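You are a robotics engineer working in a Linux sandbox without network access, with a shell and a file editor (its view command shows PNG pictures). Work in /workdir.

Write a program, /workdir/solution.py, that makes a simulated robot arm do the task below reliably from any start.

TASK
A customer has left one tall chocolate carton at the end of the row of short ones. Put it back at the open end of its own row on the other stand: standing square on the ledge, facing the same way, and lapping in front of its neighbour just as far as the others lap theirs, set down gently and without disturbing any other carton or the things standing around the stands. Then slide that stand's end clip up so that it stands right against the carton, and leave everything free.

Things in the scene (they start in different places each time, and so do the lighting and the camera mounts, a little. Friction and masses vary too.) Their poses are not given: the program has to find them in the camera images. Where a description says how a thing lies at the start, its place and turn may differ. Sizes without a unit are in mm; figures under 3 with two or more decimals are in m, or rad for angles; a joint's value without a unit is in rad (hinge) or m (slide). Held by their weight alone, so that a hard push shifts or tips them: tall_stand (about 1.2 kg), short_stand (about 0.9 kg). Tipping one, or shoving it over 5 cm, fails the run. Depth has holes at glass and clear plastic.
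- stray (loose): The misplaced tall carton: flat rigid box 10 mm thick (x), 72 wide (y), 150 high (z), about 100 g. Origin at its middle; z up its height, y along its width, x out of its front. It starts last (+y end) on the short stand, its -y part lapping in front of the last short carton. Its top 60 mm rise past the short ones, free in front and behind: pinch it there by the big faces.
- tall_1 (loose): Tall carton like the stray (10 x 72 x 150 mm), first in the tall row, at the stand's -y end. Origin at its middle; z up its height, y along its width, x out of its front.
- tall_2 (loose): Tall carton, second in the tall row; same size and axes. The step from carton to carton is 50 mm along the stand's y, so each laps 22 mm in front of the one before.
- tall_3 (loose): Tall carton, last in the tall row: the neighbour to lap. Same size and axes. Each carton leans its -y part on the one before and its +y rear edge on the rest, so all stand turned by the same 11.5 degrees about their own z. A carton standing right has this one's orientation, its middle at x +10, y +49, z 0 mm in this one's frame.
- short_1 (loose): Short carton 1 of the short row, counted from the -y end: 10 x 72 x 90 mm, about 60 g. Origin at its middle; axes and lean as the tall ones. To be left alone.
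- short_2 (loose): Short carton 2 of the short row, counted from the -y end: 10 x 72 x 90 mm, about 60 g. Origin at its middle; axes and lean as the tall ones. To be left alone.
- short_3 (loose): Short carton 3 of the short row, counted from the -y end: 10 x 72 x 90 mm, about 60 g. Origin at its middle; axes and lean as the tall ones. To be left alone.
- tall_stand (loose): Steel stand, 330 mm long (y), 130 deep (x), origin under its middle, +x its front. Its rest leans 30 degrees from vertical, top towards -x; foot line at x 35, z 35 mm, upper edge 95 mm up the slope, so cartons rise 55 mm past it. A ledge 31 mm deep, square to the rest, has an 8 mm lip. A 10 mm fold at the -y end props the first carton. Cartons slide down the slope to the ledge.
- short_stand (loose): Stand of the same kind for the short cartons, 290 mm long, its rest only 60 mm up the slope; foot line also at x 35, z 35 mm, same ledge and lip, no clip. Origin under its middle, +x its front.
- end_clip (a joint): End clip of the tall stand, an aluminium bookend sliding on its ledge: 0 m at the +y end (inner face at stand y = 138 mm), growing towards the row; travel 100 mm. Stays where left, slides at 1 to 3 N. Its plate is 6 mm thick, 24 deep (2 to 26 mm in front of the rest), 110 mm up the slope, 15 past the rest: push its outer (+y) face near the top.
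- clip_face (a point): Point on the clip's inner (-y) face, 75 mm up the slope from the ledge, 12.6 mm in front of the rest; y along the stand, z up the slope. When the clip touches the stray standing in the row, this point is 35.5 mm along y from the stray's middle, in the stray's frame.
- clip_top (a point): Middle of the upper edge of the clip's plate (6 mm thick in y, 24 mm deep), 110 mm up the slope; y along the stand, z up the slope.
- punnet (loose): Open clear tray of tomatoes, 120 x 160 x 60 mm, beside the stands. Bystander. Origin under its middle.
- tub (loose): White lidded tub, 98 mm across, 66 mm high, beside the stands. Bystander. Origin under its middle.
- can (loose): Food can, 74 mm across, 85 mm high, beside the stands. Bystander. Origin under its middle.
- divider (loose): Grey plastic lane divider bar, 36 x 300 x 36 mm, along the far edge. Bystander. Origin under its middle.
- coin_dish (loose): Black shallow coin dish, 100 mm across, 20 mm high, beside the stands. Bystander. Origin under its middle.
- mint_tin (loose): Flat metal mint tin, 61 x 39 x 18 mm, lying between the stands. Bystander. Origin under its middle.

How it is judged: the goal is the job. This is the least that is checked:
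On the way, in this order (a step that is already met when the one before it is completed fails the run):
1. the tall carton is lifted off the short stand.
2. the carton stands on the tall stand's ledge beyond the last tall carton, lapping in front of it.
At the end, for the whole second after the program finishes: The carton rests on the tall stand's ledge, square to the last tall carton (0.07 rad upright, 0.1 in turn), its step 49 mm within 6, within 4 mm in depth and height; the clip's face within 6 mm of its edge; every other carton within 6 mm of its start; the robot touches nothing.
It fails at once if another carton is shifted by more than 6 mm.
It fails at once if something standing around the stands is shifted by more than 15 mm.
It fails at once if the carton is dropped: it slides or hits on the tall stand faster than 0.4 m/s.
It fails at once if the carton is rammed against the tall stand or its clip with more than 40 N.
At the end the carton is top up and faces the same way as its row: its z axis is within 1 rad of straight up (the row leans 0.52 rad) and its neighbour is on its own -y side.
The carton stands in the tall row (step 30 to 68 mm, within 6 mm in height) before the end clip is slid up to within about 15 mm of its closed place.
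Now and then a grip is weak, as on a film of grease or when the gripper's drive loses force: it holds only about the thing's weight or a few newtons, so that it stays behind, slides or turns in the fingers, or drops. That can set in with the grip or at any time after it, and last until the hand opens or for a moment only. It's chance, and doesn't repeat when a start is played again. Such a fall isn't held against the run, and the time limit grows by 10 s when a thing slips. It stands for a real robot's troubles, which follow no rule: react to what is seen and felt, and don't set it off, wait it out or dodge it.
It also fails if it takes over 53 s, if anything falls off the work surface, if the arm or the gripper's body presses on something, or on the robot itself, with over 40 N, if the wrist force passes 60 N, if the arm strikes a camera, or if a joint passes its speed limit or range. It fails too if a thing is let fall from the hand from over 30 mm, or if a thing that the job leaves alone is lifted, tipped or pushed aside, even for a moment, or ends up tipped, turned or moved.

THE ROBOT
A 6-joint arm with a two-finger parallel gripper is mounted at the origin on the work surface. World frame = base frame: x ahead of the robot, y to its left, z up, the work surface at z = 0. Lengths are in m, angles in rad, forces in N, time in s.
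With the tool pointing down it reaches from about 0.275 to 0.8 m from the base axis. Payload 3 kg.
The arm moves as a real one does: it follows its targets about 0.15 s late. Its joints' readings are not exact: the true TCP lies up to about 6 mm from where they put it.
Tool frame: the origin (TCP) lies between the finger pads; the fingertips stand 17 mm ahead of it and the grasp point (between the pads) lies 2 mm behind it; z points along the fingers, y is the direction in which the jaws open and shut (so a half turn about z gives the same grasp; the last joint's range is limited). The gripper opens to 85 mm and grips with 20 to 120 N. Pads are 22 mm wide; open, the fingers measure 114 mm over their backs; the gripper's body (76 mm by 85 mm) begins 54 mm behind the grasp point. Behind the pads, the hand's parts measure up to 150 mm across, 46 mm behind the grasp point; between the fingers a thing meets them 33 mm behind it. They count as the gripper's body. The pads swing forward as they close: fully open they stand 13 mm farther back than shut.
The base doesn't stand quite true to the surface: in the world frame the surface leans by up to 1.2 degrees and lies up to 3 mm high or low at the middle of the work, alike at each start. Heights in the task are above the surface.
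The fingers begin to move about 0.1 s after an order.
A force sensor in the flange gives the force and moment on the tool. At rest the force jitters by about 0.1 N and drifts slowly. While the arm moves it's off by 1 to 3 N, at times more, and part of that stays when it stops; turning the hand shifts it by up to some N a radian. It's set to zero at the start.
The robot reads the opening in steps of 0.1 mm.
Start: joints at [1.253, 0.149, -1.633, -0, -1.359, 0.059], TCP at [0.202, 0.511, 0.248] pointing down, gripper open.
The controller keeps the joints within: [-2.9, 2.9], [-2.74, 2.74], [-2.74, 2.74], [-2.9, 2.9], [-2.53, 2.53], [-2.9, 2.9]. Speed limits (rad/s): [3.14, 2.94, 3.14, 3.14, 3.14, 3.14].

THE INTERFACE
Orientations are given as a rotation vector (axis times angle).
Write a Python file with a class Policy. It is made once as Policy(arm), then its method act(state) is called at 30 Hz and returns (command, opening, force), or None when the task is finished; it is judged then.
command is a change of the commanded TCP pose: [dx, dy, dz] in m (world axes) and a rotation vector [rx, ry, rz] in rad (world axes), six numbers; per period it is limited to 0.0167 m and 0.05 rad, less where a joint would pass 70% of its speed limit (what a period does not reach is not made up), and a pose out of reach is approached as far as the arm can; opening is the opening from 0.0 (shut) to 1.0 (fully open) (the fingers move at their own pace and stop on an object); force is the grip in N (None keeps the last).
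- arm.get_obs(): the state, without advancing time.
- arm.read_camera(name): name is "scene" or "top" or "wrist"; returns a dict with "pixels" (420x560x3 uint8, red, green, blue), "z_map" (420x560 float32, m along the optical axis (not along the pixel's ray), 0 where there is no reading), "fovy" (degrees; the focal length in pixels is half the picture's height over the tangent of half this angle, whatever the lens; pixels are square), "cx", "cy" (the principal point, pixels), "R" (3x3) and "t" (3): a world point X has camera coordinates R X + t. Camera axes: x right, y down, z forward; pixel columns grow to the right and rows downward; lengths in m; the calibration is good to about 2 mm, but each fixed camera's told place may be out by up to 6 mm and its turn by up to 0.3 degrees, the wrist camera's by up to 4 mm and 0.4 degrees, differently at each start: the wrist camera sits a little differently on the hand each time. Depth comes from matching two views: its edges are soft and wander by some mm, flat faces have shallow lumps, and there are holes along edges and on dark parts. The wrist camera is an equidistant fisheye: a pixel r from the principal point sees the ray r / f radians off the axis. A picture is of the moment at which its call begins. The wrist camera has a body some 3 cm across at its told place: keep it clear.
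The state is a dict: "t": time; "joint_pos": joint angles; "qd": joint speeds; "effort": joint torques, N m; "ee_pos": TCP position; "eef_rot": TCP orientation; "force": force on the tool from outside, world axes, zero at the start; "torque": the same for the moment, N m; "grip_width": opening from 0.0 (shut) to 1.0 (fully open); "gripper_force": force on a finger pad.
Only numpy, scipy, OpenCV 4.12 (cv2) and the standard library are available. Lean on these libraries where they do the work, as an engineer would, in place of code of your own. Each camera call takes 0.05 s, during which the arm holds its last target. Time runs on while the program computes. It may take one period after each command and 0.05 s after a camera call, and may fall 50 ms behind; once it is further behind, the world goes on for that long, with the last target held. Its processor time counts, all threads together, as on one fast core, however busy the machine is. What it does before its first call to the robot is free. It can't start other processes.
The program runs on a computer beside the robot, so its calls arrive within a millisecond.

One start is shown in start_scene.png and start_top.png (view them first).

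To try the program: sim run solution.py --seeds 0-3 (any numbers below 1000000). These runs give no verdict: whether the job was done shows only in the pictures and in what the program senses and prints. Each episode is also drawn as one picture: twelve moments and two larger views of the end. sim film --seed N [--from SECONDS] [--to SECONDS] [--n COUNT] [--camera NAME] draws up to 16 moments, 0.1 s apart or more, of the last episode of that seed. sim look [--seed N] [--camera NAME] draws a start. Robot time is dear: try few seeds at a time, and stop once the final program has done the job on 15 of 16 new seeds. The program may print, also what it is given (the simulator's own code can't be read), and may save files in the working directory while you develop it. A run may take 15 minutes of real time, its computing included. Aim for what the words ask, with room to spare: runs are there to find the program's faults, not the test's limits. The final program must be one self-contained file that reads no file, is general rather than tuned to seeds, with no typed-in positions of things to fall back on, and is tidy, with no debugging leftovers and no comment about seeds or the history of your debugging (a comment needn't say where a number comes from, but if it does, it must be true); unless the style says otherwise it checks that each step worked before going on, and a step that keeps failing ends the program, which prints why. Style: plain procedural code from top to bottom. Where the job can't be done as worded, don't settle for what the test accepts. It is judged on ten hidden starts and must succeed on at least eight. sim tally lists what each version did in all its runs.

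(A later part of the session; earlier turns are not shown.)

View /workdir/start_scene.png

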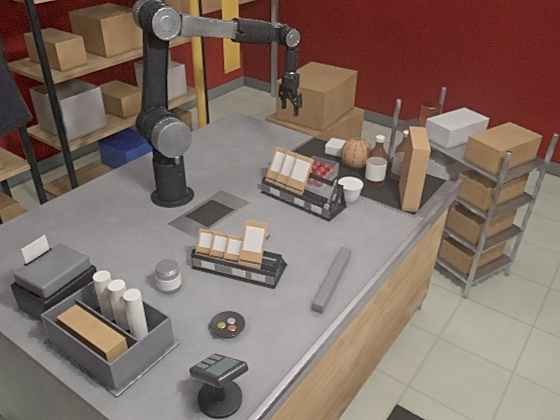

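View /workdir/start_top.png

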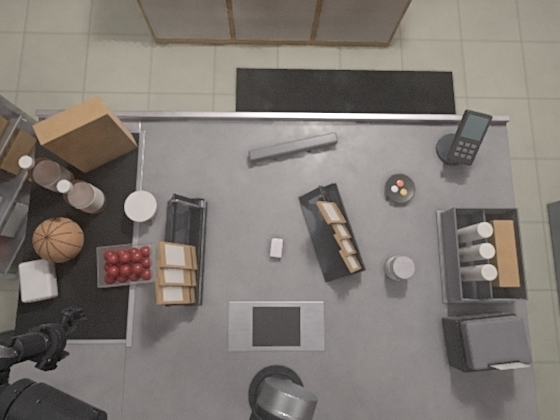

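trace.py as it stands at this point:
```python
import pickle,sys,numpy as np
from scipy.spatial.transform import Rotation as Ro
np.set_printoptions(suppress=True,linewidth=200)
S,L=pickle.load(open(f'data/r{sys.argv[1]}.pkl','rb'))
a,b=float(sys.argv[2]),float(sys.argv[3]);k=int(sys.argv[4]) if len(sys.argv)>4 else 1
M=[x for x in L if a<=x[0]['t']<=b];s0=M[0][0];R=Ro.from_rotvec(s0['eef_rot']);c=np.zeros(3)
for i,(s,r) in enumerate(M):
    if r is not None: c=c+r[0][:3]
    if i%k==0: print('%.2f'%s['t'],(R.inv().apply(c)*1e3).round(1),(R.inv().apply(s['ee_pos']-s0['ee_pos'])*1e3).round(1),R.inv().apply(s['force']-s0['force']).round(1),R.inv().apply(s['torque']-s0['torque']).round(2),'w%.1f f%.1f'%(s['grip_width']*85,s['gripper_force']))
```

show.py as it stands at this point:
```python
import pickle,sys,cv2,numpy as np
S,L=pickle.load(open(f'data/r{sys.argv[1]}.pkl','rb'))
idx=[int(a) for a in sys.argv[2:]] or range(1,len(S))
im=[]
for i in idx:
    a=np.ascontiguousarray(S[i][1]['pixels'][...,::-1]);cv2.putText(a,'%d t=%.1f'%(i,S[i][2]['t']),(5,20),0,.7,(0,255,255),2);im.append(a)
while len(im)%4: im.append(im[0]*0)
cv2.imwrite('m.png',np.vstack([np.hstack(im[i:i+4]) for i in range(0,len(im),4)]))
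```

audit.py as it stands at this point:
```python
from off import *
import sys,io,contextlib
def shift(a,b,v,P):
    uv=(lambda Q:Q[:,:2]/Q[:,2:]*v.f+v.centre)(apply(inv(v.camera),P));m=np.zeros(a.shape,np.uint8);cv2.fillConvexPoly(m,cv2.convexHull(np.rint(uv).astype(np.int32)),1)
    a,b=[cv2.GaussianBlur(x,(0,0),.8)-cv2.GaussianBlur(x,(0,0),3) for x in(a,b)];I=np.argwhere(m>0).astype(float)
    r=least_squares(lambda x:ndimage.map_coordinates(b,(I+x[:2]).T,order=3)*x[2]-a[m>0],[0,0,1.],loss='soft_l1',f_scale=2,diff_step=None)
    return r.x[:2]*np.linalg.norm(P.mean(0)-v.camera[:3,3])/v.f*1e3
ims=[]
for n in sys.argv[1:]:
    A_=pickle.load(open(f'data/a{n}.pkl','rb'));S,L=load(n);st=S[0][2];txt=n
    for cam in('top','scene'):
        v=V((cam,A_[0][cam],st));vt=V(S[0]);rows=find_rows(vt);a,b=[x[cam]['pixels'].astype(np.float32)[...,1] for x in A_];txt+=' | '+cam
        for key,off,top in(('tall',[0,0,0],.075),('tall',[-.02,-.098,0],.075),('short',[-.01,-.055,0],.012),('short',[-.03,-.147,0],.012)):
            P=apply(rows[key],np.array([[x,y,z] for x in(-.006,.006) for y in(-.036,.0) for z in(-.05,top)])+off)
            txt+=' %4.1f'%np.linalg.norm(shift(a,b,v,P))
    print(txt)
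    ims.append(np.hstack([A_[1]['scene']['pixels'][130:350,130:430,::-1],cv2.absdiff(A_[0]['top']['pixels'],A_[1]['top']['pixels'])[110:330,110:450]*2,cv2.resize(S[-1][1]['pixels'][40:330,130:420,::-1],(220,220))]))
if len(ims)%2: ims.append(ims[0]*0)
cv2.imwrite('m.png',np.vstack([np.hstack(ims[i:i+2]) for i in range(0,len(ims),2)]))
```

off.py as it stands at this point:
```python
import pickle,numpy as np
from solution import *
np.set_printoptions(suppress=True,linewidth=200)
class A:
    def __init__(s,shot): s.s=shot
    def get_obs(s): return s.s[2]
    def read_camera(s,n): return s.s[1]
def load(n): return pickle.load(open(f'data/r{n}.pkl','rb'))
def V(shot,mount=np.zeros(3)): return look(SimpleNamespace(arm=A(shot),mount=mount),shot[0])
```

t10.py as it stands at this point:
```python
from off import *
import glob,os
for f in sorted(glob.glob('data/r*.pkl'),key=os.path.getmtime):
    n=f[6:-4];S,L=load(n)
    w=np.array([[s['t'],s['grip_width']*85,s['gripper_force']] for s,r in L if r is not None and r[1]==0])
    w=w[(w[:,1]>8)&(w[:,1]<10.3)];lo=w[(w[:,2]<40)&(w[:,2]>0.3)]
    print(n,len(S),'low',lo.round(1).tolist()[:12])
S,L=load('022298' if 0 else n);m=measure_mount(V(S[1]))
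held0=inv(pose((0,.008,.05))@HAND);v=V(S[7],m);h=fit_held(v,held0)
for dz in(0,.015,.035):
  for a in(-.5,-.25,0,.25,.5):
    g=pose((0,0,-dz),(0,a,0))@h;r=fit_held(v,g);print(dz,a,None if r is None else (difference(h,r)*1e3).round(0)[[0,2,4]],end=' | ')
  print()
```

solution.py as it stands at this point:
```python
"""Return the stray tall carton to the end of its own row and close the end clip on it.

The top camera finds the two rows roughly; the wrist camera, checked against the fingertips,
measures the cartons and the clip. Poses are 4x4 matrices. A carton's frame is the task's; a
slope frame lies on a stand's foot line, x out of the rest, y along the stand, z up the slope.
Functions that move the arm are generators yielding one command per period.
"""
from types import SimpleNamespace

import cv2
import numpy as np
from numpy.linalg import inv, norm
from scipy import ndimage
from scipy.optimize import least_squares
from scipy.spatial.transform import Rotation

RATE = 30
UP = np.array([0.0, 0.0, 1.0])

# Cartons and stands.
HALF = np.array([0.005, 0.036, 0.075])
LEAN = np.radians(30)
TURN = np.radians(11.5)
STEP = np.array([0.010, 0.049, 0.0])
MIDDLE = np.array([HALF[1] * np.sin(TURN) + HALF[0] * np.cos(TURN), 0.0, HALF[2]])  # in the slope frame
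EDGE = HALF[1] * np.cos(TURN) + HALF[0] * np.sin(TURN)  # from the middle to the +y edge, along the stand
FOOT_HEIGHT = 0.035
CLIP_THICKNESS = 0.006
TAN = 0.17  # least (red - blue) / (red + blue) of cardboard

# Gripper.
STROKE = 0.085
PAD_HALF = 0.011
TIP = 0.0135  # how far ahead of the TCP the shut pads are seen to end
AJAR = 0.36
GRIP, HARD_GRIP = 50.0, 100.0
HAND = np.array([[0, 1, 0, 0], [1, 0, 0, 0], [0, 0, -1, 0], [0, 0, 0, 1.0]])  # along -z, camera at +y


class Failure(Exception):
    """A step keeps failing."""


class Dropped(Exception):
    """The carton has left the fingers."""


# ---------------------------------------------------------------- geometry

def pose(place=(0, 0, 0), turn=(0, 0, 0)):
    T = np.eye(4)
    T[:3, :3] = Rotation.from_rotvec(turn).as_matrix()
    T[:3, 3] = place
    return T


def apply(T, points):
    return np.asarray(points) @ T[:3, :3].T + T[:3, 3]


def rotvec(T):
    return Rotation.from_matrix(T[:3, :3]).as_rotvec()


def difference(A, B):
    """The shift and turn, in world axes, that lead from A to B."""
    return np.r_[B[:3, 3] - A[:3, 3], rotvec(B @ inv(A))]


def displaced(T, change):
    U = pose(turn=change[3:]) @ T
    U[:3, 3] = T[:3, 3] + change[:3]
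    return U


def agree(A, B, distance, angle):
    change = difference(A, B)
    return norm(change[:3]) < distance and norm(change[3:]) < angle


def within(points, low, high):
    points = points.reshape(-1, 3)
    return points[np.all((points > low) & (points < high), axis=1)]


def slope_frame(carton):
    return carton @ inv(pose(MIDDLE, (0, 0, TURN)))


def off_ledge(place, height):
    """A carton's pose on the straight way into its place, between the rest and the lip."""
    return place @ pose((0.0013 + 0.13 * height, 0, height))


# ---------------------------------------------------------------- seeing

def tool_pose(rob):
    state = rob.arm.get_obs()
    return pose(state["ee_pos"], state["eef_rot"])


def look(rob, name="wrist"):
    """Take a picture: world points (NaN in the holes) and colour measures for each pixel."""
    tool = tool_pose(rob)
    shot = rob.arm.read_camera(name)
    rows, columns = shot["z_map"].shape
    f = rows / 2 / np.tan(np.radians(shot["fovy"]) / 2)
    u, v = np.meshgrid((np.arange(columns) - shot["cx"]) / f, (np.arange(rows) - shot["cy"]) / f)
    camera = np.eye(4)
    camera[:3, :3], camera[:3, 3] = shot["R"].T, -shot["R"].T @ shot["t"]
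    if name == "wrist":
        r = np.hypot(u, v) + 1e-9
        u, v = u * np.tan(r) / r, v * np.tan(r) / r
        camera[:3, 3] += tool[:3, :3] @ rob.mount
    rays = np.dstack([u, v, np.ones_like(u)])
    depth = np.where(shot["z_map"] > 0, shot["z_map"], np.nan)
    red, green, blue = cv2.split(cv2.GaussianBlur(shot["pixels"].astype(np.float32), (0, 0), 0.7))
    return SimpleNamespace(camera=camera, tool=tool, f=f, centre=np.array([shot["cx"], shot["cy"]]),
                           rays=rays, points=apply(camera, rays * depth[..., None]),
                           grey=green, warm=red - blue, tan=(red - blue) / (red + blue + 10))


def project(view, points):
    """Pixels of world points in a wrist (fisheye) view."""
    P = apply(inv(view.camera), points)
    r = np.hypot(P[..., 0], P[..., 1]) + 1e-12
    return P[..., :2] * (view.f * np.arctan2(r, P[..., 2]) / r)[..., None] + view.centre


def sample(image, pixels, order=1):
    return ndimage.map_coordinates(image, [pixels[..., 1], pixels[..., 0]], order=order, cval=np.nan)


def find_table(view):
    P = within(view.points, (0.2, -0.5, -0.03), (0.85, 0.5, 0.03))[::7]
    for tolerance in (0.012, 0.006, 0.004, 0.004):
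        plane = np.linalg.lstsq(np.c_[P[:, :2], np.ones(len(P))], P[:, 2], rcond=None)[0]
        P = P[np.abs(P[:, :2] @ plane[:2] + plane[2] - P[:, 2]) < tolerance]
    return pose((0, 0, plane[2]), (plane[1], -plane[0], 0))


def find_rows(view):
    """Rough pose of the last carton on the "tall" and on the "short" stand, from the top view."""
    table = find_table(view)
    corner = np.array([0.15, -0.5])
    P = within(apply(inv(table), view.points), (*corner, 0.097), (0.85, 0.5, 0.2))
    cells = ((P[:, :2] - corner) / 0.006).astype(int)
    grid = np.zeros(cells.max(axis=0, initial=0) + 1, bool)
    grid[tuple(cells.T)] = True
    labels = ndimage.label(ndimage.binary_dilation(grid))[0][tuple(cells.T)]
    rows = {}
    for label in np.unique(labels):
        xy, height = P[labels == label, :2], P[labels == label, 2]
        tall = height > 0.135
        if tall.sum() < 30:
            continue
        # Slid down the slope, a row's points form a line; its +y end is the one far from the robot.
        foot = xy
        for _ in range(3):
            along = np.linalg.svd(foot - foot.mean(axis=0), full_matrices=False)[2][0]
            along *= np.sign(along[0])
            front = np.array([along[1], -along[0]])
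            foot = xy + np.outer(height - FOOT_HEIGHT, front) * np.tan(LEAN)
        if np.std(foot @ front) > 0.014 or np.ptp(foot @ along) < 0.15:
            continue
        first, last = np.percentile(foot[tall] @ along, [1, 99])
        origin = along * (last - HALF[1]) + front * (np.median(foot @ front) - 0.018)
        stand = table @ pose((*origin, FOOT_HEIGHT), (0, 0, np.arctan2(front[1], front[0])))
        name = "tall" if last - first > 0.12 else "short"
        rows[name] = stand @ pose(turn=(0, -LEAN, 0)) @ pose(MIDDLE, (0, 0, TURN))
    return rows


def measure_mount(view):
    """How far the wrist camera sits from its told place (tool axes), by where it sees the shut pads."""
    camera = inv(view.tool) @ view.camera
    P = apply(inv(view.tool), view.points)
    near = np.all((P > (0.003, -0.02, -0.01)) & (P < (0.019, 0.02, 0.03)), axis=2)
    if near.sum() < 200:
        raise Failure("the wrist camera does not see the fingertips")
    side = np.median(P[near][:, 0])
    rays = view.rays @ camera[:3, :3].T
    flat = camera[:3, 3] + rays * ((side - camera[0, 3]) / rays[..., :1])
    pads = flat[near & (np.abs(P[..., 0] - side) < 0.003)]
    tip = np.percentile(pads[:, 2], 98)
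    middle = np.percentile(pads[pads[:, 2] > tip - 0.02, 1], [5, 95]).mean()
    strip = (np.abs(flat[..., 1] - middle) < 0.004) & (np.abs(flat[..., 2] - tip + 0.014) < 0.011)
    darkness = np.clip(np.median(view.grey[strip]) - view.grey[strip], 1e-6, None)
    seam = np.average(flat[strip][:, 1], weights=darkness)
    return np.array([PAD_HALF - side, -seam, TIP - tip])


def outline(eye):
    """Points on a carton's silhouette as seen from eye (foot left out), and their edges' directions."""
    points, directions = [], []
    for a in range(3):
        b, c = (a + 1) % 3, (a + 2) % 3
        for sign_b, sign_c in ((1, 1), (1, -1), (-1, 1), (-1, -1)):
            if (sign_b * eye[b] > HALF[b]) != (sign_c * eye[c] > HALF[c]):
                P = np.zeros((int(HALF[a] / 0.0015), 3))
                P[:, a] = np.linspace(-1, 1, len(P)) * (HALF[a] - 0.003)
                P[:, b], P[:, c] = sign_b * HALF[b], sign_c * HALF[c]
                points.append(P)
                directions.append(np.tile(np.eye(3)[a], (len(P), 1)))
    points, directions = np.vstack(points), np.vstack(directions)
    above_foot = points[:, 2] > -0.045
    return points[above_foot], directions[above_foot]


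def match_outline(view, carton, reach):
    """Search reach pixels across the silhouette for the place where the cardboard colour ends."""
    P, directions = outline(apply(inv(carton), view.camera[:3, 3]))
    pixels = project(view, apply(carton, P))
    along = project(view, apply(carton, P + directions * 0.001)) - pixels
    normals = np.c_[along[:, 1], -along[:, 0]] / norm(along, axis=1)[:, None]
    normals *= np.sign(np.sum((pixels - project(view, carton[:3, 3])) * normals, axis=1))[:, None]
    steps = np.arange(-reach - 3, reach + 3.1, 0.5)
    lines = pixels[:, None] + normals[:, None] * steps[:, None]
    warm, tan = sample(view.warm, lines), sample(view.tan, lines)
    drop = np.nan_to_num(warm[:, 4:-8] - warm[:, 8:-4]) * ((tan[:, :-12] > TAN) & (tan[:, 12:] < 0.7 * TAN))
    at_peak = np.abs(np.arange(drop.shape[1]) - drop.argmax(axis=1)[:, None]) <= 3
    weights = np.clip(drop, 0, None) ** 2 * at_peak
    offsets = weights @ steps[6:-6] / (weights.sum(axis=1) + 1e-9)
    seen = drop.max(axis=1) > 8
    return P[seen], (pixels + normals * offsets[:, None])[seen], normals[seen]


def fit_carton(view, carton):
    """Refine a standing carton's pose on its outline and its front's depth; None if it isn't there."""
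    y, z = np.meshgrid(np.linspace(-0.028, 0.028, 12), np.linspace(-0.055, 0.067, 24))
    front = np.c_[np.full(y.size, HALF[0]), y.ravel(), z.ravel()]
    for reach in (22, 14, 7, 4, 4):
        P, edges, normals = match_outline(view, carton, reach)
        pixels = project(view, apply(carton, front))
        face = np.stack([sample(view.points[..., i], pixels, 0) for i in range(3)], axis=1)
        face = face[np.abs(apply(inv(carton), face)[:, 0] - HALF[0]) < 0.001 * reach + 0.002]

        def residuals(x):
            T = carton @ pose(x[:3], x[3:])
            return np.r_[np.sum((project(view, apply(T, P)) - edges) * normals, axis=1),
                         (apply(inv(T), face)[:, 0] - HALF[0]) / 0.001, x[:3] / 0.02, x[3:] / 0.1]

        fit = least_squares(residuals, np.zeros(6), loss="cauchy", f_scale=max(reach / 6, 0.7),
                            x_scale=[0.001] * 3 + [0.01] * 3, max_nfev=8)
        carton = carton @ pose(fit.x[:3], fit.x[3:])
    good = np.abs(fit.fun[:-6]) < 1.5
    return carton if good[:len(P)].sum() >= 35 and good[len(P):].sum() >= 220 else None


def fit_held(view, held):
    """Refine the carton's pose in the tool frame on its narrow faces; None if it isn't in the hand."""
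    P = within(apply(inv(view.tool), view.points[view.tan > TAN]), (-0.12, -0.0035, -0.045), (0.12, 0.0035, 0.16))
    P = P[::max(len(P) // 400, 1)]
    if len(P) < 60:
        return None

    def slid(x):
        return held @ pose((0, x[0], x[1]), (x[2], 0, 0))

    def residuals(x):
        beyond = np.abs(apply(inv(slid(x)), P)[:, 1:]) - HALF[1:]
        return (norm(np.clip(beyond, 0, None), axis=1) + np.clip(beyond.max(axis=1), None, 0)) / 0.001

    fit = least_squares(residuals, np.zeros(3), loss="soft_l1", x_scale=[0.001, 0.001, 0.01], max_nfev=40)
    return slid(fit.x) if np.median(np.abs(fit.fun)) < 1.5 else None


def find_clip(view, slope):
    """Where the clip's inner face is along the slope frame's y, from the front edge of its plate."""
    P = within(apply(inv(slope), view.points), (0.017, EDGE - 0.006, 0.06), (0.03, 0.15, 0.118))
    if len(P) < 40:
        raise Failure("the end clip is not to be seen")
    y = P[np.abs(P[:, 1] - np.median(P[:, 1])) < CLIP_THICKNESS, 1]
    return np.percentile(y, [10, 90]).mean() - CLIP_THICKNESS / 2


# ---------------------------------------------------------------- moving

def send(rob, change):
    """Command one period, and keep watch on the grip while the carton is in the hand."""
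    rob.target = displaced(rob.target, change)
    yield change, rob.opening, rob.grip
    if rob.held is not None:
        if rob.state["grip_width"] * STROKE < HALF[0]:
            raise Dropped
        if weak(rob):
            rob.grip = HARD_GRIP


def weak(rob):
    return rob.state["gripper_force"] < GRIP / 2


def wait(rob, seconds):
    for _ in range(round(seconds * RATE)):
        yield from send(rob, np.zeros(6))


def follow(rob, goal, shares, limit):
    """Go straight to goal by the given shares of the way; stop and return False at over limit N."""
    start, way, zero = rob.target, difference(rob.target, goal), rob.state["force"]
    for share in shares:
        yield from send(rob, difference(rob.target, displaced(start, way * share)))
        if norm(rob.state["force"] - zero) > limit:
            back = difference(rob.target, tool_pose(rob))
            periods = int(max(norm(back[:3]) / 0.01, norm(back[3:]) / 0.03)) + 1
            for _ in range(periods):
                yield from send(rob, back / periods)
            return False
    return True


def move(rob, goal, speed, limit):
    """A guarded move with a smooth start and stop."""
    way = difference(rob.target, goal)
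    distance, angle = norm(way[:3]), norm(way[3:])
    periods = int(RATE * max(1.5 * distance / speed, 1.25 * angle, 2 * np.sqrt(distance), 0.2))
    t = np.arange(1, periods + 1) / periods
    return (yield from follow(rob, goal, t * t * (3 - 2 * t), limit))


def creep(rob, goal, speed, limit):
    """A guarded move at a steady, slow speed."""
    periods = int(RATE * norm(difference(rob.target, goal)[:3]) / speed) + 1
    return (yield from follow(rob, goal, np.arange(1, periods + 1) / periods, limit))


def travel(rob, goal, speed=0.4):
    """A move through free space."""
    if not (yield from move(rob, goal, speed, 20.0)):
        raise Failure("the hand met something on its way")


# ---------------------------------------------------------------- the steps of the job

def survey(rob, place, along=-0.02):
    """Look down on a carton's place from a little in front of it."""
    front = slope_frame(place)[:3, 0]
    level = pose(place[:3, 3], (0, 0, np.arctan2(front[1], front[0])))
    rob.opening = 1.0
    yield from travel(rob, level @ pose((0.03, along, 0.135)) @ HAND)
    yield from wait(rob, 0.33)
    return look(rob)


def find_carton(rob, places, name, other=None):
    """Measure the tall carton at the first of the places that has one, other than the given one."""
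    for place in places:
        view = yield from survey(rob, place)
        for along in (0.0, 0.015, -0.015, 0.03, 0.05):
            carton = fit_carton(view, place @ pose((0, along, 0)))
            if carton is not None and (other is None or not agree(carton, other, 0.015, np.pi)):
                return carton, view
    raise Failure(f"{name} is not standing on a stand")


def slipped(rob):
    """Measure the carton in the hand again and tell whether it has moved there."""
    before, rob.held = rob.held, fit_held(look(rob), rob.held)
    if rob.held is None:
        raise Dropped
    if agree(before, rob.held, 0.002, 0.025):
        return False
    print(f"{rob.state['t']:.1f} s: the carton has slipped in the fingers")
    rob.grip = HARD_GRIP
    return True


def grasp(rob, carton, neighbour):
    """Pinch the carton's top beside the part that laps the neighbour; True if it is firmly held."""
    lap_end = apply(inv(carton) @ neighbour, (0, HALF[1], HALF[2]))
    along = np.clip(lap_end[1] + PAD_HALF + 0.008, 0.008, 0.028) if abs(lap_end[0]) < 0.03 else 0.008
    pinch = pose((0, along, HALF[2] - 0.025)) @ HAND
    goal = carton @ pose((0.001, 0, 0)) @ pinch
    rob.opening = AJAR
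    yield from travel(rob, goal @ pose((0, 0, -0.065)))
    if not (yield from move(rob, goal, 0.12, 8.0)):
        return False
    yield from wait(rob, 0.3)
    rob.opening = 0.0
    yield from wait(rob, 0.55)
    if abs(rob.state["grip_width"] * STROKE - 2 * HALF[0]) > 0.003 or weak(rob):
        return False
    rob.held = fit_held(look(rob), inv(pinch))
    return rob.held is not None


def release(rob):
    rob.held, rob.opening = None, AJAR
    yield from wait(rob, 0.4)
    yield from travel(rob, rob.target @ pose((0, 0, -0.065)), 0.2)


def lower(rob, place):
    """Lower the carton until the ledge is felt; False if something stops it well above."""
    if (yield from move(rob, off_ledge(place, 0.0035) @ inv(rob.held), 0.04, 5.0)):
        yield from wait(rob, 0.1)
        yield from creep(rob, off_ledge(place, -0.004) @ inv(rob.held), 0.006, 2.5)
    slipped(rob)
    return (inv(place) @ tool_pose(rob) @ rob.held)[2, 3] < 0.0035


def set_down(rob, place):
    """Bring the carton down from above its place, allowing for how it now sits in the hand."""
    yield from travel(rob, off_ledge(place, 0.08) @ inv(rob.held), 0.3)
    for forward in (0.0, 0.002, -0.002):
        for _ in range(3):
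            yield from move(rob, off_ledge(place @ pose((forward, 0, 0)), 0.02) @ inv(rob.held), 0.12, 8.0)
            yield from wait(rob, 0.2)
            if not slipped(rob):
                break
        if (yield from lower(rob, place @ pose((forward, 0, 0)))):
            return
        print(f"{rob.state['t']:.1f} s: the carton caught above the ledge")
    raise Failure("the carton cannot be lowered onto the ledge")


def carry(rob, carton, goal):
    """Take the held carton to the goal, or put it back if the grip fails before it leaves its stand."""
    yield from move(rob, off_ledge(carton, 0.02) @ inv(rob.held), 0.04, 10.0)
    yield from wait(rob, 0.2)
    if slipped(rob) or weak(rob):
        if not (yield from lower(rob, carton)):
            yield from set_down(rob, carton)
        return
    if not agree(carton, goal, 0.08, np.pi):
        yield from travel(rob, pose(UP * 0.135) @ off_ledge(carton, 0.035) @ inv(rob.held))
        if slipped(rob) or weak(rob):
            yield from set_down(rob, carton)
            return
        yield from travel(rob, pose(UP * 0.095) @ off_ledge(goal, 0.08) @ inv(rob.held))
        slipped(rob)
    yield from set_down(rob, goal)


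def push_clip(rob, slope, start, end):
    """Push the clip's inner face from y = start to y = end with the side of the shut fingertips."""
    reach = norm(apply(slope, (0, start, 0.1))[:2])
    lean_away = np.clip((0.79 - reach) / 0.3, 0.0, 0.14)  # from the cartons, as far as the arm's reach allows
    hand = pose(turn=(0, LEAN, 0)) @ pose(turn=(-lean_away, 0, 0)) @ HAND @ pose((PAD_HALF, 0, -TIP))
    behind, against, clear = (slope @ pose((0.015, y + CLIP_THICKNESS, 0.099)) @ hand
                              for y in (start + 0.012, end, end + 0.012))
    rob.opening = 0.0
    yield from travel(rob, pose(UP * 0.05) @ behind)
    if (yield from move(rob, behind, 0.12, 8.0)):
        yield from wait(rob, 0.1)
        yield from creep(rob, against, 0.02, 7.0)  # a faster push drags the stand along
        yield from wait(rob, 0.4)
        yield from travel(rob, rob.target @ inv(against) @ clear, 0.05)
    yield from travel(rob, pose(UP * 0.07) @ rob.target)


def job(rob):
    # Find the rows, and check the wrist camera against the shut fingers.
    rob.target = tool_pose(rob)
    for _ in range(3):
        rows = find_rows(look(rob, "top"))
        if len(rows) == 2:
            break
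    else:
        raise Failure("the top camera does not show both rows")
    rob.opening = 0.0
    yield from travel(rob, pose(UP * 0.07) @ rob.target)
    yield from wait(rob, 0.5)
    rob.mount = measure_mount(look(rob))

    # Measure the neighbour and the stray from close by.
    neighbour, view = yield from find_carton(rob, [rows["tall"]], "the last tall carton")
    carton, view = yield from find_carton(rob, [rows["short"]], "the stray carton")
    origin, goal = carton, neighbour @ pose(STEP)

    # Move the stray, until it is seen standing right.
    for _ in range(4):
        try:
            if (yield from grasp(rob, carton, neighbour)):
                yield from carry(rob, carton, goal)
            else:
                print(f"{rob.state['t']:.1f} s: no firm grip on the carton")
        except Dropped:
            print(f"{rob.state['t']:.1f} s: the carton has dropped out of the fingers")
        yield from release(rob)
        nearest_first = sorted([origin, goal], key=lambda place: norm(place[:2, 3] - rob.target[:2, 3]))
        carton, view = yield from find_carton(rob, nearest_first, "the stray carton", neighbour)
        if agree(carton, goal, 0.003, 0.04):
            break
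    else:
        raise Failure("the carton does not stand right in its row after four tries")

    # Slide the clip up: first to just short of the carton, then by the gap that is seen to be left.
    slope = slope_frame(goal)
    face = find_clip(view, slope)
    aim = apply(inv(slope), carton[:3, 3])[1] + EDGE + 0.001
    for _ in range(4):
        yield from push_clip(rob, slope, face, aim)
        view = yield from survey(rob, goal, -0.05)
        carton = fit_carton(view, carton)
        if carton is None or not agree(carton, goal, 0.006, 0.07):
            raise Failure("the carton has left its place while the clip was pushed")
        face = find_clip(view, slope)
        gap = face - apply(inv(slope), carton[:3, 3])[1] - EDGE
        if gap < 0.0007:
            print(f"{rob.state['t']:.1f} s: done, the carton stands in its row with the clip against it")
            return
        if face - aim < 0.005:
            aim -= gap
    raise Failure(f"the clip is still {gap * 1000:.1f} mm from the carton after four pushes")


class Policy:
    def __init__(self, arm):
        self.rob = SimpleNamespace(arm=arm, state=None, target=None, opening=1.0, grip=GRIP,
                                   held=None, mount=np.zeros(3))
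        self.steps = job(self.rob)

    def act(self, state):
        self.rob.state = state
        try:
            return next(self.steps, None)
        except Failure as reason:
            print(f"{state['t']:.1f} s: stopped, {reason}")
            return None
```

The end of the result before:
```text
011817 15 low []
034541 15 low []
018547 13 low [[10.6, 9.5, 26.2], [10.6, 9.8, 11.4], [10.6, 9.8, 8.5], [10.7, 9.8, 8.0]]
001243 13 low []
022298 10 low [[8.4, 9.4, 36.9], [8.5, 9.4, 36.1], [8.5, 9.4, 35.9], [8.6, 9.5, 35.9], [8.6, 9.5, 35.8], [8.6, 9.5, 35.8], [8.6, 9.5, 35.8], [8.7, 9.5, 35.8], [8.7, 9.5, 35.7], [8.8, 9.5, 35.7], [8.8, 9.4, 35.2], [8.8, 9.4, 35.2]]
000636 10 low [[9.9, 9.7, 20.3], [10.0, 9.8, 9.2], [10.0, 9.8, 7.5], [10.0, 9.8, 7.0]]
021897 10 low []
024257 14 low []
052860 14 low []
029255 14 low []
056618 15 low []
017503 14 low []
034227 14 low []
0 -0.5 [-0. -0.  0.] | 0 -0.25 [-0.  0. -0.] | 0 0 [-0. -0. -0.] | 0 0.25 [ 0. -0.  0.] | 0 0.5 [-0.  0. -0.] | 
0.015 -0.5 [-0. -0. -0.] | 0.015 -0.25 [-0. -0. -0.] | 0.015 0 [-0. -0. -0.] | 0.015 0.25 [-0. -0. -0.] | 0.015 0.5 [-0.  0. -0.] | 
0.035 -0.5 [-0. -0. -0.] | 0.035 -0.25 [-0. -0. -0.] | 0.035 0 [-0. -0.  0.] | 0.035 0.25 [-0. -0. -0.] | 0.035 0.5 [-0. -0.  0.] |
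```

```bash
cd /workdir; python3 trace.py 056618 7.6 8.6 1 | cut -c1-140; python3 trace.py 000636 9.8 10.6 1 | awk '{print $1,$(NF-1),$NF}' | tr '\n' ';'; python3 trace.py 022298 8.1 11.3 4 | awk '{print $1,$(NF-1),$NF}' | tr '\n' ';'; python3 show.py 056618 3 4 5 6
```

View /workdir/m.png

```text
7.60 [0. 0. 0.] [0. 0. 0.] [0. 0. 0.] [0. 0. 0.] w30.6 f0.0
7.63 [0. 0. 0.] [0.  0.2 1.4] [-0.7 -0.4  0.2] [-0.01  0.01  0.02] w30.6 f0.0
7.67 [0. 0. 0.] [0.  0.3 2.4] [-0.6 -0.6  0.5] [-0.    0.01  0.03] w30.6 f0.0
7.70 [0. 0. 0.] [0.1 0.2 3.2] [-0.8 -0.5  0.6] [0.03 0.01 0.04] w30.6 f0.0
7.73 [0. 0. 0.] [0.1 0.1 3.8] [-1.5 -0.5  0.3] [0.01 0.02 0.07] w30.6 f0.0
7.77 [0. 0. 0.] [ 0.1 -0.1  4.2] [-1.1 -0.5  0.7] [0.02 0.03 0.06] w30.6 f0.0
7.80 [0. 0. 0.] [ 0.2 -0.3  4.5] [-0.4 -0.5  0.6] [0.04 0.   0.03] w30.6 f0.0
7.83 [0. 0. 0.] [ 0.2 -0.4  4.7] [-0.4 -0.4  0.2] [0.03 0.   0.03] w30.6 f0.0
7.87 [0. 0. 0.] [ 0.2 -0.5  4.9] [-0.4 -1.2 -0.1] [0.01 0.01 0.02] w30.6 f0.0
7.95 [0. 0. 0.] [ 0.2 -0.6  5.2] [-0.6 -0.3 -0. ] [0.01 0.01 0.04] w30.6 f0.0
7.98 [0. 0. 0.] [ 0.2 -0.7  5.3] [-0.4 -0.1 -0.1] [0.01 0.01 0.02] w30.6 f0.0
8.02 [0. 0. 0.] [ 0.1 -0.7  5.4] [-0.5 -0.1  0.4] [0.03 0.01 0.03] w30.6 f0.0
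8.05 [0. 0. 0.] [ 0.1 -0.7  5.4] [-0.4  0.1  0.2] [0.03 0.01 0.02] w27.1 f0.0
8.08 [0. 0. 0.] [ 0.1 -0.7  5.5] [-0.4  0.   0.3] [0.02 0.01 0.01] w22.2 f0.0
8.12 [0. 0. 0.] [ 0.1 -0.8  5.5] [-0.4  0.1  0. ] [0.01 0.   0.  ] w17.3 f0.0
8.15 [0. 0. 0.] [ 0.1 -0.8  5.6] [-0.1  0.2 -0.2] [0.01 0.   0.01] w12.4 f0.0
8.18 [0. 0. 0.] [ 0.2 -0.4  5.4] [-2.4  3.6 -4.4] [-1.06 -0.23 -0.09] w9.2 f48.6
8.22 [0. 0. 0.] [ 0.2 -0.3  5.4] [-3.1  1.7 -3.7] [-0.66 -0.43 -0.08] w9.2 f48.6
8.25 [0. 0. 0.] [ 0.3 -0.2  5.4] [-2.6  1.6 -4.2] [-0.46 -0.45 -0.08] w9.2 f48.7
8.28 [0. 0. 0.] [ 0.2 -0.2  5.4] [-2.4  1.5 -4.4] [-0.59 -0.42 -0.08] w9.2 f48.6
8.32 [0. 0. 0.] [ 0.2 -0.2  5.4] [-2.4  2.  -4.3] [-0.54 -0.44 -0.07] w9.2 f48.7
8.35 [0. 0. 0.] [ 0.2 -0.2  5.4] [-2.3  2.  -4.2] [-0.51 -0.44 -0.08] w9.2 f48.6
8.38 [0. 0. 0.] [ 0.3 -0.2  5.5] [-0.4  2.6 -1.4] [-0.71  0.01 -0.11] w9.2 f48.9
8.42 [0. 0. 0.] [ 0.3 -0.2  5.5] [-0.2  2.8 -1.6] [-0.72  0.02 -0.1 ] w9.2 f48.8
8.45 [0. 0. 0.] [ 0.3 -0.2  5.5] [-0.5  2.4  0.7] [-0.63  0.03 -0.08] w9.8 f15.4
8.48 [0. 0. 0.] [ 0.3 -0.2  5.5] [-0.2  2.7  0.4] [-0.55  0.02 -0.06] w9.8 f9.9
8.52 [0. 0. 0.] [ 0.3 -0.2  5.5] [-0.3  2.   0.6] [-0.53  0.01 -0.07] w9.8 f8.6
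8.55 [0. 0. 0.] [ 0.3 -0.2  5.5] [-0.5  2.2  0.8] [-0.51  0.01 -0.06] w9.8 f8.3
8.58 [0. 0. 0.] [ 0.3 -0.3  5.5] [-0.9 -0.6 -0. ] [0.03 0.   0.02] w13.4 f0.0
9.82 w9.2 f48.6;9.85 w9.2 f48.8;9.88 w9.2 f48.8;9.92 w9.7 f20.3;9.95 w9.8 f9.2;9.98 w9.8 f7.5;10.02 w9.8 f7.0;10.05 w9.2 f49.0;10.08 w9.2 f49.0;10.12 w9.2 f49.0;10.15 w9.2 f49.0;10.18 w9.2 f49.0;10.22 w12.1 f0.5;10.25 w12.7 f0.1;10.28 w12.7 f1.9;10.32 w12.7 f0.1;10.35 w12.7 f0.0;10.38 w12.7 f0.0;10.42 w12.7 f0.0;10.45 w12.7 f0.0;10.48 w12.7 f0.0;10.52 w9.2 f0.0;10.55 w4.5 f0.0;10.58 w0.6 f0.0;8.10 w9.2 f48.6;8.23 w9.2 f49.0;8.42 w9.4 f40.1;8.55 w9.5 f35.9;8.68 w9.5 f35.8;8.82 w9.4 f35.2;8.95 w9.4 f35.2;9.08 w9.4 f35.2;9.22 w9.4 f35.2;9.40 w9.4 f35.2;9.53 w9.4 f35.2;9.67 w9.4 f35.2;9.80 w9.4 f35.2;9.93 w9.4 f35.2;10.07 w9.4 f35.2;10.25 w9.4 f35.2;10.38 w9.4 f35.2;10.52 w9.4 f35.2;10.65 w9.4 f35.3;10.78 w9.4 f35.3;10.92 w9.4 f35.3;11.05 w9.4 f35.3;11.18 w12.7 f0.0;
```

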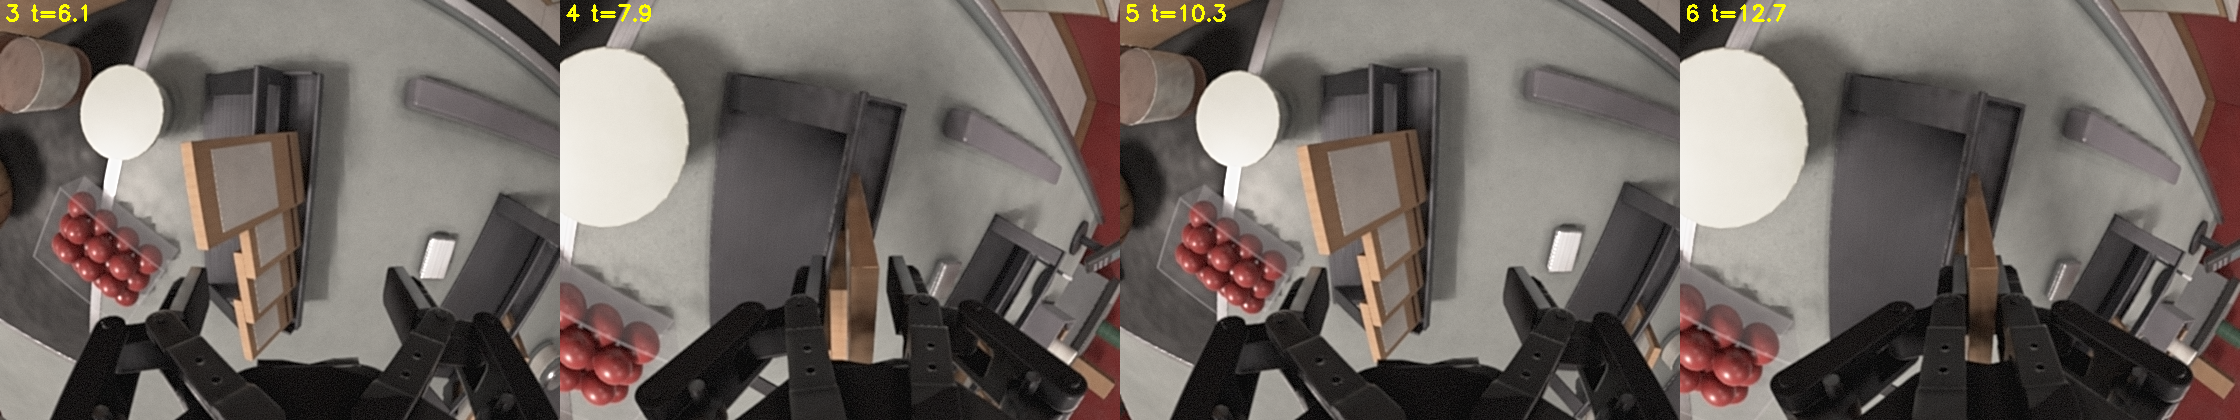

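```bash
cd /workdir; sed -i 's|return rob.state\["gripper_force"\] < GRIP / 2|return rob.state["gripper_force"] < 0.8 * GRIP|' solution.py
cat > drop.py <<'E'

_Q=Policy
class Policy(_Q):
    t0=None; n=0
    def act(s, st):
        r=_Q.act(s,st)
        if s.t0 is None and s.p.rob.held is not None: s.t0=st['t']
        if r is not None and s.t0 is not None:
            delay,count=PLAN[s.arm.name]
            if st['t']-s.t0>=delay and s.n<count:
                if s.n==0: print(' FORCED at',round(st['t'],2),st['ee_pos'].round(3))
                s.n+=1; return r[0],0.125,r[2]
        return r
E
(cat solution.py spy.py hook.py; echo "PLAN={'000636':(0.1,25),'021897':(1.6,12),'017503':(3.9,12),'022298':(2.7,2),'001243':(1.5,2)}"; cat drop.py) > devd.py; sim run devd.py --seeds 2,3,4,6,7 | grep -v -e drawn -e printed: | sed 's/(forces smoothed.*limit)//' | tee last.txt; python3 audit.py $(grep saved last.txt | awk '{print $2}')
```

View /workdir/m.png

```text
seed 2: ran (41.57 s)
  peaks : {'wrist_N': 5.56, 'joint_speed': 0.38}
     mount [ 3.8 -0.6  0.6]
     at [0.478 0.189 0.11 ] coarse [-0.1 -6.2 -3. ]
     at [ 0.572 -0.285  0.109] coarse [-0.9 -6.1 -1.8]
     topface x 0.4
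     FORCED at 7.87 [ 0.583 -0.26   0.152]
    8.8 s: the carton has slipped in the fingers
     stop 2.5 9.68 [ 0.2  2.8 -1. ]
     down False 9.7 [1.5 0.  3.5]
     stop 2.5 12.75 [ 0.4 -0.2 -4. ]
     down True 12.8 [1.5 0.5 0.4]
     placed 14.7 [ 412.2  -11.8 -231.3] [-0.003  0.006 -0.013]
     stop 2.5 23.7 [-0.9  0.4 -5.7]
     down True 23.7 [1.6 0.2 2. ]
     placed 25.6 [-0.4  0.4  0.6] [ 0.004 -0.004 -0.003]
     gap 54.3 carton [-0.4  0.3  0.6]
     gap 2.1 carton [-0.2 -0.2  0.4]
     gap 0.0 carton [-0.3 -0.   0.3]
    37.2 s: done, the carton stands in its row with the clip against it
    END t 37.2167
    saved 000636
seed 3: ran (33.5 s)
  peaks : {'wrist_N': 9.37, 'joint_speed': 0.41}
     mount [ 0.1 -0.1  2.3]
     at [ 0.381 -0.183  0.112] coarse [-5.1  8.7  2.4]
     at [0.428 0.186 0.112] coarse [-1.8  1.9  1.1]
     topface x 0.2
     FORCED at 11.23 [0.436 0.02  0.326]
    11.6 s: the carton has slipped in the fingers
     stop 2.5 14.83 [-1.   0.9 -8. ]
     down True 14.8 [ 1.5  0.4 -0. ]
     placed 16.8 [-0.4  0.5  0.4] [-0.     0.002  0.001]
     gap 48.6 carton [-0.5  0.4  0.4]
     gap 1.4 carton [-0.5  0.   0. ]
     gap -0.3 carton [-0.6  0.3  0.1]
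    28.0 s: done, the carton stands in its row with the clip against it
    END t 28.0167
    saved 022298
seed 4: ran (41.53 s)
  peaks : {'wrist_N': 6.28, 'joint_speed': 0.39}
     mount [-0.   0.1 -2.7]
     at [0.473 0.236 0.111] coarse [4.4 6.6 1.4]
     at [ 0.499 -0.301  0.111] coarse [3.8 8.  2.1]
     topface x 0.2
     FORCED at 9.38 [ 0.509 -0.266  0.251]
    9.6 s: the carton has slipped in the fingers
     stop 2.5 12.75 [ 0.1  1.4 -6. ]
     down True 12.8 [1.6 0.6 0.1]
     placed 14.7 [ 457.1  -93.8 -262.7] [ 0.013 -0.004  0.029]
     stop 2.5 24.07 [ 0.2  0.  -4.8]
     down True 24.1 [1.7 0.2 1.7]
     placed 26.0 [0.1 0.7 0.1] [-0.002 -0.001 -0.006]
     gap 50.6 carton [-0.1  0.7  0.1]
     gap 1.7 carton [-0.7 -0.3  0. ]
     gap 0.2 carton [-0.7 -0.4  0.2]
    37.4 s: done, the carton stands in its row with the clip against it
    END t 37.35
    saved 021897
seed 6: ran (40.77 s)
  peaks : {'wrist_N': 5.99, 'joint_speed': 0.39}
     mount [ 0.8 -1.1  3.2]
     at [0.515 0.138 0.11 ] coarse [1.8 2.3 2.9]
     at [ 0.646 -0.099  0.108] coarse [-0.5 -0.7  3.8]
     topface x 0.6
     FORCED at 8.75 [ 0.653 -0.064  0.229]
    9.1 s: the carton has slipped in the fingers
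     stop 2.5 12.12 [-0.6  2.3 -4.4]
     down True 12.1 [1.8 0.4 0.9]
     placed 14.1 [ 223.4   19.6 -119.3] [-0.012  0.002 -0.03 ]
     stop 2.5 22.27 [-0.3  2.  -6.4]
     down True 22.3 [1.7 0.3 1.5]
     placed 24.2 [0.3 1.3 0.1] [ 0.    -0.004 -0.01 ]
     gap 62.1 carton [-0.   1.3  0.1]
     gap 2.2 carton [-0.7  0.1  0.4]
     gap -0.1 carton [-0.7  0.1  0.4]
    36.2 s: done, the carton stands in its row with the clip against it
    END t 36.1833
    saved 001243
seed 7: ran (46.75 s, 0.05 s of it while the program computed)
  peaks : {'wrist_N': 9.57, 'joint_speed': 0.35}
     mount [1.  1.2 1.7]
     at [ 0.527 -0.085  0.109] coarse [-0.6  6.3 -1.1]
     at [0.609 0.293 0.108] coarse [-0.8  4.5 -0.4]
     topface x 0.9
     FORCED at 12.25 [ 0.588 -0.028  0.231]
    13.1 s: the carton has slipped in the fingers
     stop 2.5 14.42 [ 0.7 -2.1  1.8]
     down False 14.4 [-0.3  0.8  4.5]
    14.4 s: the carton caught above the ledge
     stop 2.5 16.05 [-0.2 -0.3 -6.1]
     down True 16.1 [1.5 0.5 3.3]
     placed 18.0 [-3.5  1.4  2.6] [0.006 0.004 0.007]
     stop 10.0 21.1 [ 0.4 -1.4  8.4]
     stop 2.5 23.93 [ 0.6  1.  -8.6]
     down True 23.9 [2.  0.3 3.1]
     placed 25.9 [-3.4  0.5  2.2] [ 0.006 -0.001  0.009]
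     stop 10.0 28.78 [ 1.9 -3.4 10.1]
     stop 2.5 31.65 [ 0.7  0.4 -9. ]
     down True 31.6 [2.  0.3 3. ]
     placed 33.6 [-3.2  0.5  2.1] [ 0.006 -0.001  0.015]
     stop 10.0 36.5 [ 2.3 -2.3 10.3]
     stop 2.5 39.4 [-0.1  1.3 -9.8]
     down True 39.4 [2.  0.4 2.9]
     placed 41.4 [-2.9  0.4  2. ] [ 0.006 -0.002  0.013]
    41.4 s: stopped, the carton does not stand right in its row after four tries
    END t 41.35
    saved 017503
5 run
000636 | top  0.1  0.1  0.7  0.8 | scene  0.2  0.1  0.5  0.5
022298 | top  0.1  0.2  0.3  0.2 | scene  0.2  0.2  0.8  0.4
021897 | top  0.5  1.0  0.1  0.2 | scene  0.3  0.5  0.0  0.0
001243 | top  0.9  0.3  0.2  0.2 | scene  0.5  0.7  0.1  0.0
017503 | top  2.7  1.9  0.1  0.0 | scene  1.1  0.7  0.0  0.1
```

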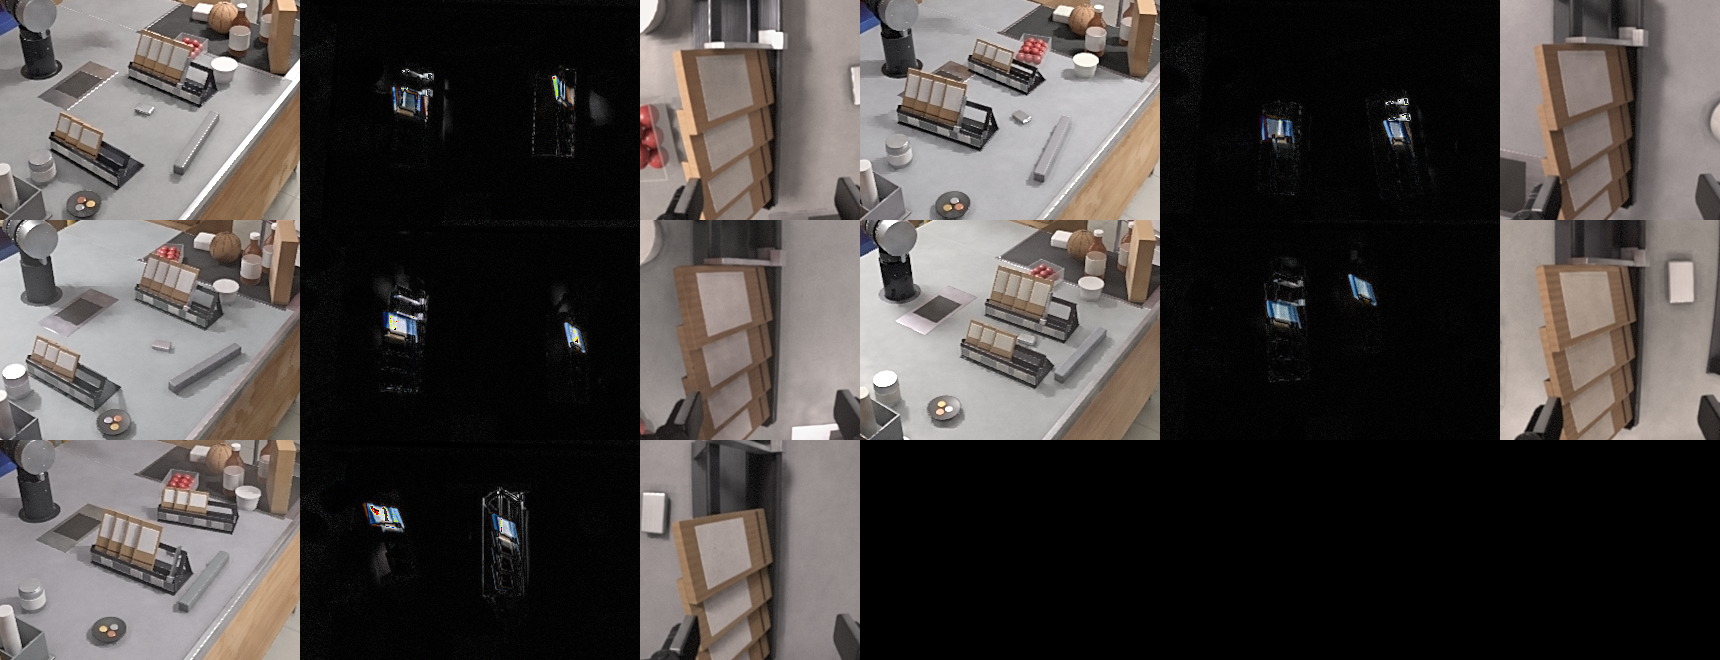

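```bash
cd /workdir; python3 - <<'E'
s=open('solution.py').read()
def rep(a,b):
    global s
    assert s.count(a)==1,a
    s=s.replace(a,b)
rep('''def outline(eye):
    """Points on a carton's silhouette as seen from eye (foot left out), and their edges' directions."""''','''def outline(eye, lapped):
    """Uncovered points on a carton's silhouette as seen from eye, and their edges' directions."""''')
rep('''    above_foot = points[:, 2] > -0.045
    return points[above_foot], directions[above_foot]''','''    covered = (points[:, 2] < -0.045) | (lapped & (points[:, 1] > 0) & (points[:, 2] < HALF[2]))
    return points[~covered], directions[~covered]''')
rep('def match_outline(view, carton, reach):','def match_outline(view, carton, reach, lapped):')
rep('view.camera[:3, 3]))\n    pixels','view.camera[:3, 3]), lapped)\n    pixels')
rep('def fit_carton(view, carton):','def fit_carton(view, carton, lapped=False):')
rep('np.linspace(-0.028, 0.028, 12)','np.linspace(-0.028, -0.002 if lapped else 0.028, 12)')
rep('for reach in (22, 14, 7, 4, 4):','for reach in (7, 4, 4) if lapped else (22, 14, 7, 4, 4):')
rep('match_outline(view, carton, reach)\n','match_outline(view, carton, reach, lapped)\n')
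rep('>= 35 and','>= (20 if lapped else 35) and')
rep('''    yield from move(rob, off_ledge(carton, 0.02) @ inv(rob.held), 0.04, 10.0)''','''    yield from travel(rob, off_ledge(carton, 0.02) @ inv(rob.held), 0.04)''')
rep('''0.08) @ inv(rob.held), 0.3)
''','''0.08) @ inv(rob.held), 0.3)
    slipped(rob)
''')
rep('''        if agree(carton, goal, 0.003, 0.04):
''','''        if agree(carton, goal, 0.02, np.pi):  # the stand may have been nudged: measure the neighbour anew
            seen = fit_carton(view, neighbour, lapped=True)
            if seen is not None:
                neighbour, goal = seen, seen @ pose(STEP)
        if agree(carton, goal, 0.003, 0.04):
''')
open('solution.py','w').write(s)
E
cat > t11.py <<'E'
from off import *
import glob,os
for f in sorted(glob.glob('data/r*.pkl'),key=os.path.getmtime)[2:]:
    n=f[6:-4];S,L=load(n);m=measure_mount(V(S[1]));rows=find_rows(V(S[0]));nb=fit_carton(V(S[2],m),rows['tall']);g=nb@pose(STEP)
    for sh in S[4:]:
        if sh[0]!='wrist' or sh[2]['grip_width']<.9: continue
        v=V(sh,m);c=fit_carton(v,g)
        if c is None or not agree(c,g,.02,1): continue
        r=fit_carton(v,nb,True);r2=fit_carton(v,nb@pose((.003,.003,0)),True)
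        if r is None: print(n,'None');continue
        E=inv(r@pose(STEP))@c
        print(n,round(sh[2]['t']),'nb moved',((inv(nb)@r)[:3,3]*1e3).round(1),rotvec(inv(nb)@r).round(3),'rel',(E[:3,3]*1e3).round(1),rotvec(E).round(3),'perturbed',None if r2 is None else (norm(r2[:3,3]-r[:3,3])*1e3).round(1))
E
python3 t11.py
```

```text
018547 17 nb moved [-1.2 -0.4  1. ] [-0.007  0.004  0.008] rel [0.2 1.6 0.1] [ 0.006 -0.    -0.007] perturbed 0.1
018547 22 nb moved [-0.6 -1.6  0.6] [-0.007  0.005 -0.017] rel [-0.6  1.7 -0.4] [ 0.001 -0.002  0.007] perturbed 0.0
018547 27 nb moved [-0.6 -1.6  0.5] [-0.007  0.004 -0.016] rel [-0.5  1.7 -0.3] [ 0.003 -0.001  0.006] perturbed 0.0
024257 15 nb moved [0.5 0.7 0.5] [ 0.004 -0.003 -0.001] rel [-1.  -0.3 -0.6] [-0.004  0.005  0.003] perturbed 0.1
024257 23 nb moved [-0.3  0.2  0.4] [-0.     0.003  0.011] rel [ 0.  -0.9 -0.2] [-0.007 -0.003  0.001] perturbed 0.0
024257 27 nb moved [-0.3  0.2  0.3] [-0.001  0.002  0.016] rel [ 0.3 -0.4 -0.2] [-0.005 -0.001 -0.003] perturbed 0.1
052860 None
052860 None
052860 None
029255 17 nb moved [-0.3 -0.2  0. ] [-0.011  0.001  0.012] rel [0.9 2.  0.7] [ 0.013  0.001 -0.013] perturbed 0.0
029255 24 nb moved [-0.3 -0.4 -0.2] [-0.009  0.     0.011] rel [1.  1.5 0.6] [ 0.002 -0.005 -0.019] perturbed 0.0
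029255 29 nb moved [ 0.1 -0.4 -0.1] [-0.005 -0.004 -0.005] rel [-0.2  1.9  0.3] [ 0.003  0.003 -0.004] perturbed 0.1
056618 21 nb moved [-0.   0.6  1.6] [-0.012  0.011  0.003] rel [-0.4 -0.5  0.1] [ 0.011 -0.01  -0.001] perturbed 0.1
056618 29 nb moved [-0.1  0.6  0.8] [-0.005  0.007  0.005] rel [-0.1 -0.7  0.3] [ 0.007 -0.008  0.004] perturbed 0.1
056618 33 nb moved [0.  0.5 1.2] [-0.004  0.008 -0.008] rel [-0.8 -0.2 -0.1] [ 0.011 -0.01   0.019] perturbed 0.0
034227 16 nb moved [-0.6 -0.2 -0. ] [-0.003 -0.004  0.004] rel [0.5 0.9 0.2] [ 0.001  0.004 -0.008] perturbed 0.0
034227 23 nb moved [-1.  -1.1  0.7] [-0.001 -0.003  0.008] rel [ 0.   0.8 -0.2] [ 0.005 -0.001 -0.008] perturbed 0.0
034227 28 nb moved [-1.2 -1.1  0.4] [ 0.004 -0.003  0.009] rel [0.3 0.7 0.1] [ 0.    -0.002 -0.011] perturbed 0.0
022298 17 nb moved [-0.2  0.4  0.7] [0.    0.001 0.002] rel [-0.2  0.1 -0.3] [-0.     0.001 -0.001] perturbed 0.2
022298 24 nb moved [-0.4  0.2  0.6] [-0.009  0.004  0.01 ] rel [ 0.3 -0.2 -0.1] [ 0.004 -0.004 -0.008] perturbed 0.1
022298 28 nb moved [-0.3  0.3  0.8] [-0.008  0.005  0.008] rel [ 0.1  0.1 -0.3] [ 0.008 -0.004 -0.009] perturbed 0.0
021897 None
021897 None
021897 None
000636 26 nb moved [-0.2  0.3  0.4] [-0.004 -0.003  0.012] rel [ 0.4 -0.   0.4] [ 0.007 -0.002 -0.015] perturbed 0.2
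000636 33 nb moved [0.  0.3 0.4] [-0.002  0.     0.005] rel [-0.  -0.5  0.1] [-0.    -0.004  0.002] perturbed 0.1
000636 37 nb moved [-0.1  0.4  0.2] [-0.004  0.001  0.016] rel [ 0.6 -0.5  0.3] [ 0.002 -0.005 -0.003] perturbed 0.0
001243 24 nb moved [ 0.3 -0.3  1.3] [-0.008  0.002 -0.022] rel [-1.2  1.8 -0.7] [ 0.008 -0.005  0.012] perturbed 0.3
001243 None
001243 None
017503 18 nb moved [-2.9 -0.5  2.4] [-0.001  0.004  0.022] rel [0.5 1.7 0.2] [ 0.007 -0.    -0.015] perturbed 0.0
017503 26 nb moved [-2.7 -0.6  2.2] [-0.002  0.001  0.021] rel [0.3 0.9 0.1] [ 0.008 -0.002 -0.011] perturbed 0.1
017503 34 nb moved [-2.3 -0.6  2. ] [ 0.001 -0.004  0.021] rel [ 0.2  1.  -0. ] [ 0.005  0.002 -0.006] perturbed 0.0
017503 41 nb moved [-2.4 -0.7  1.7] [-0.001 -0.002  0.028] rel [0.9 0.9 0.4] [ 0.007 -0.    -0.015] perturbed 0.1
```

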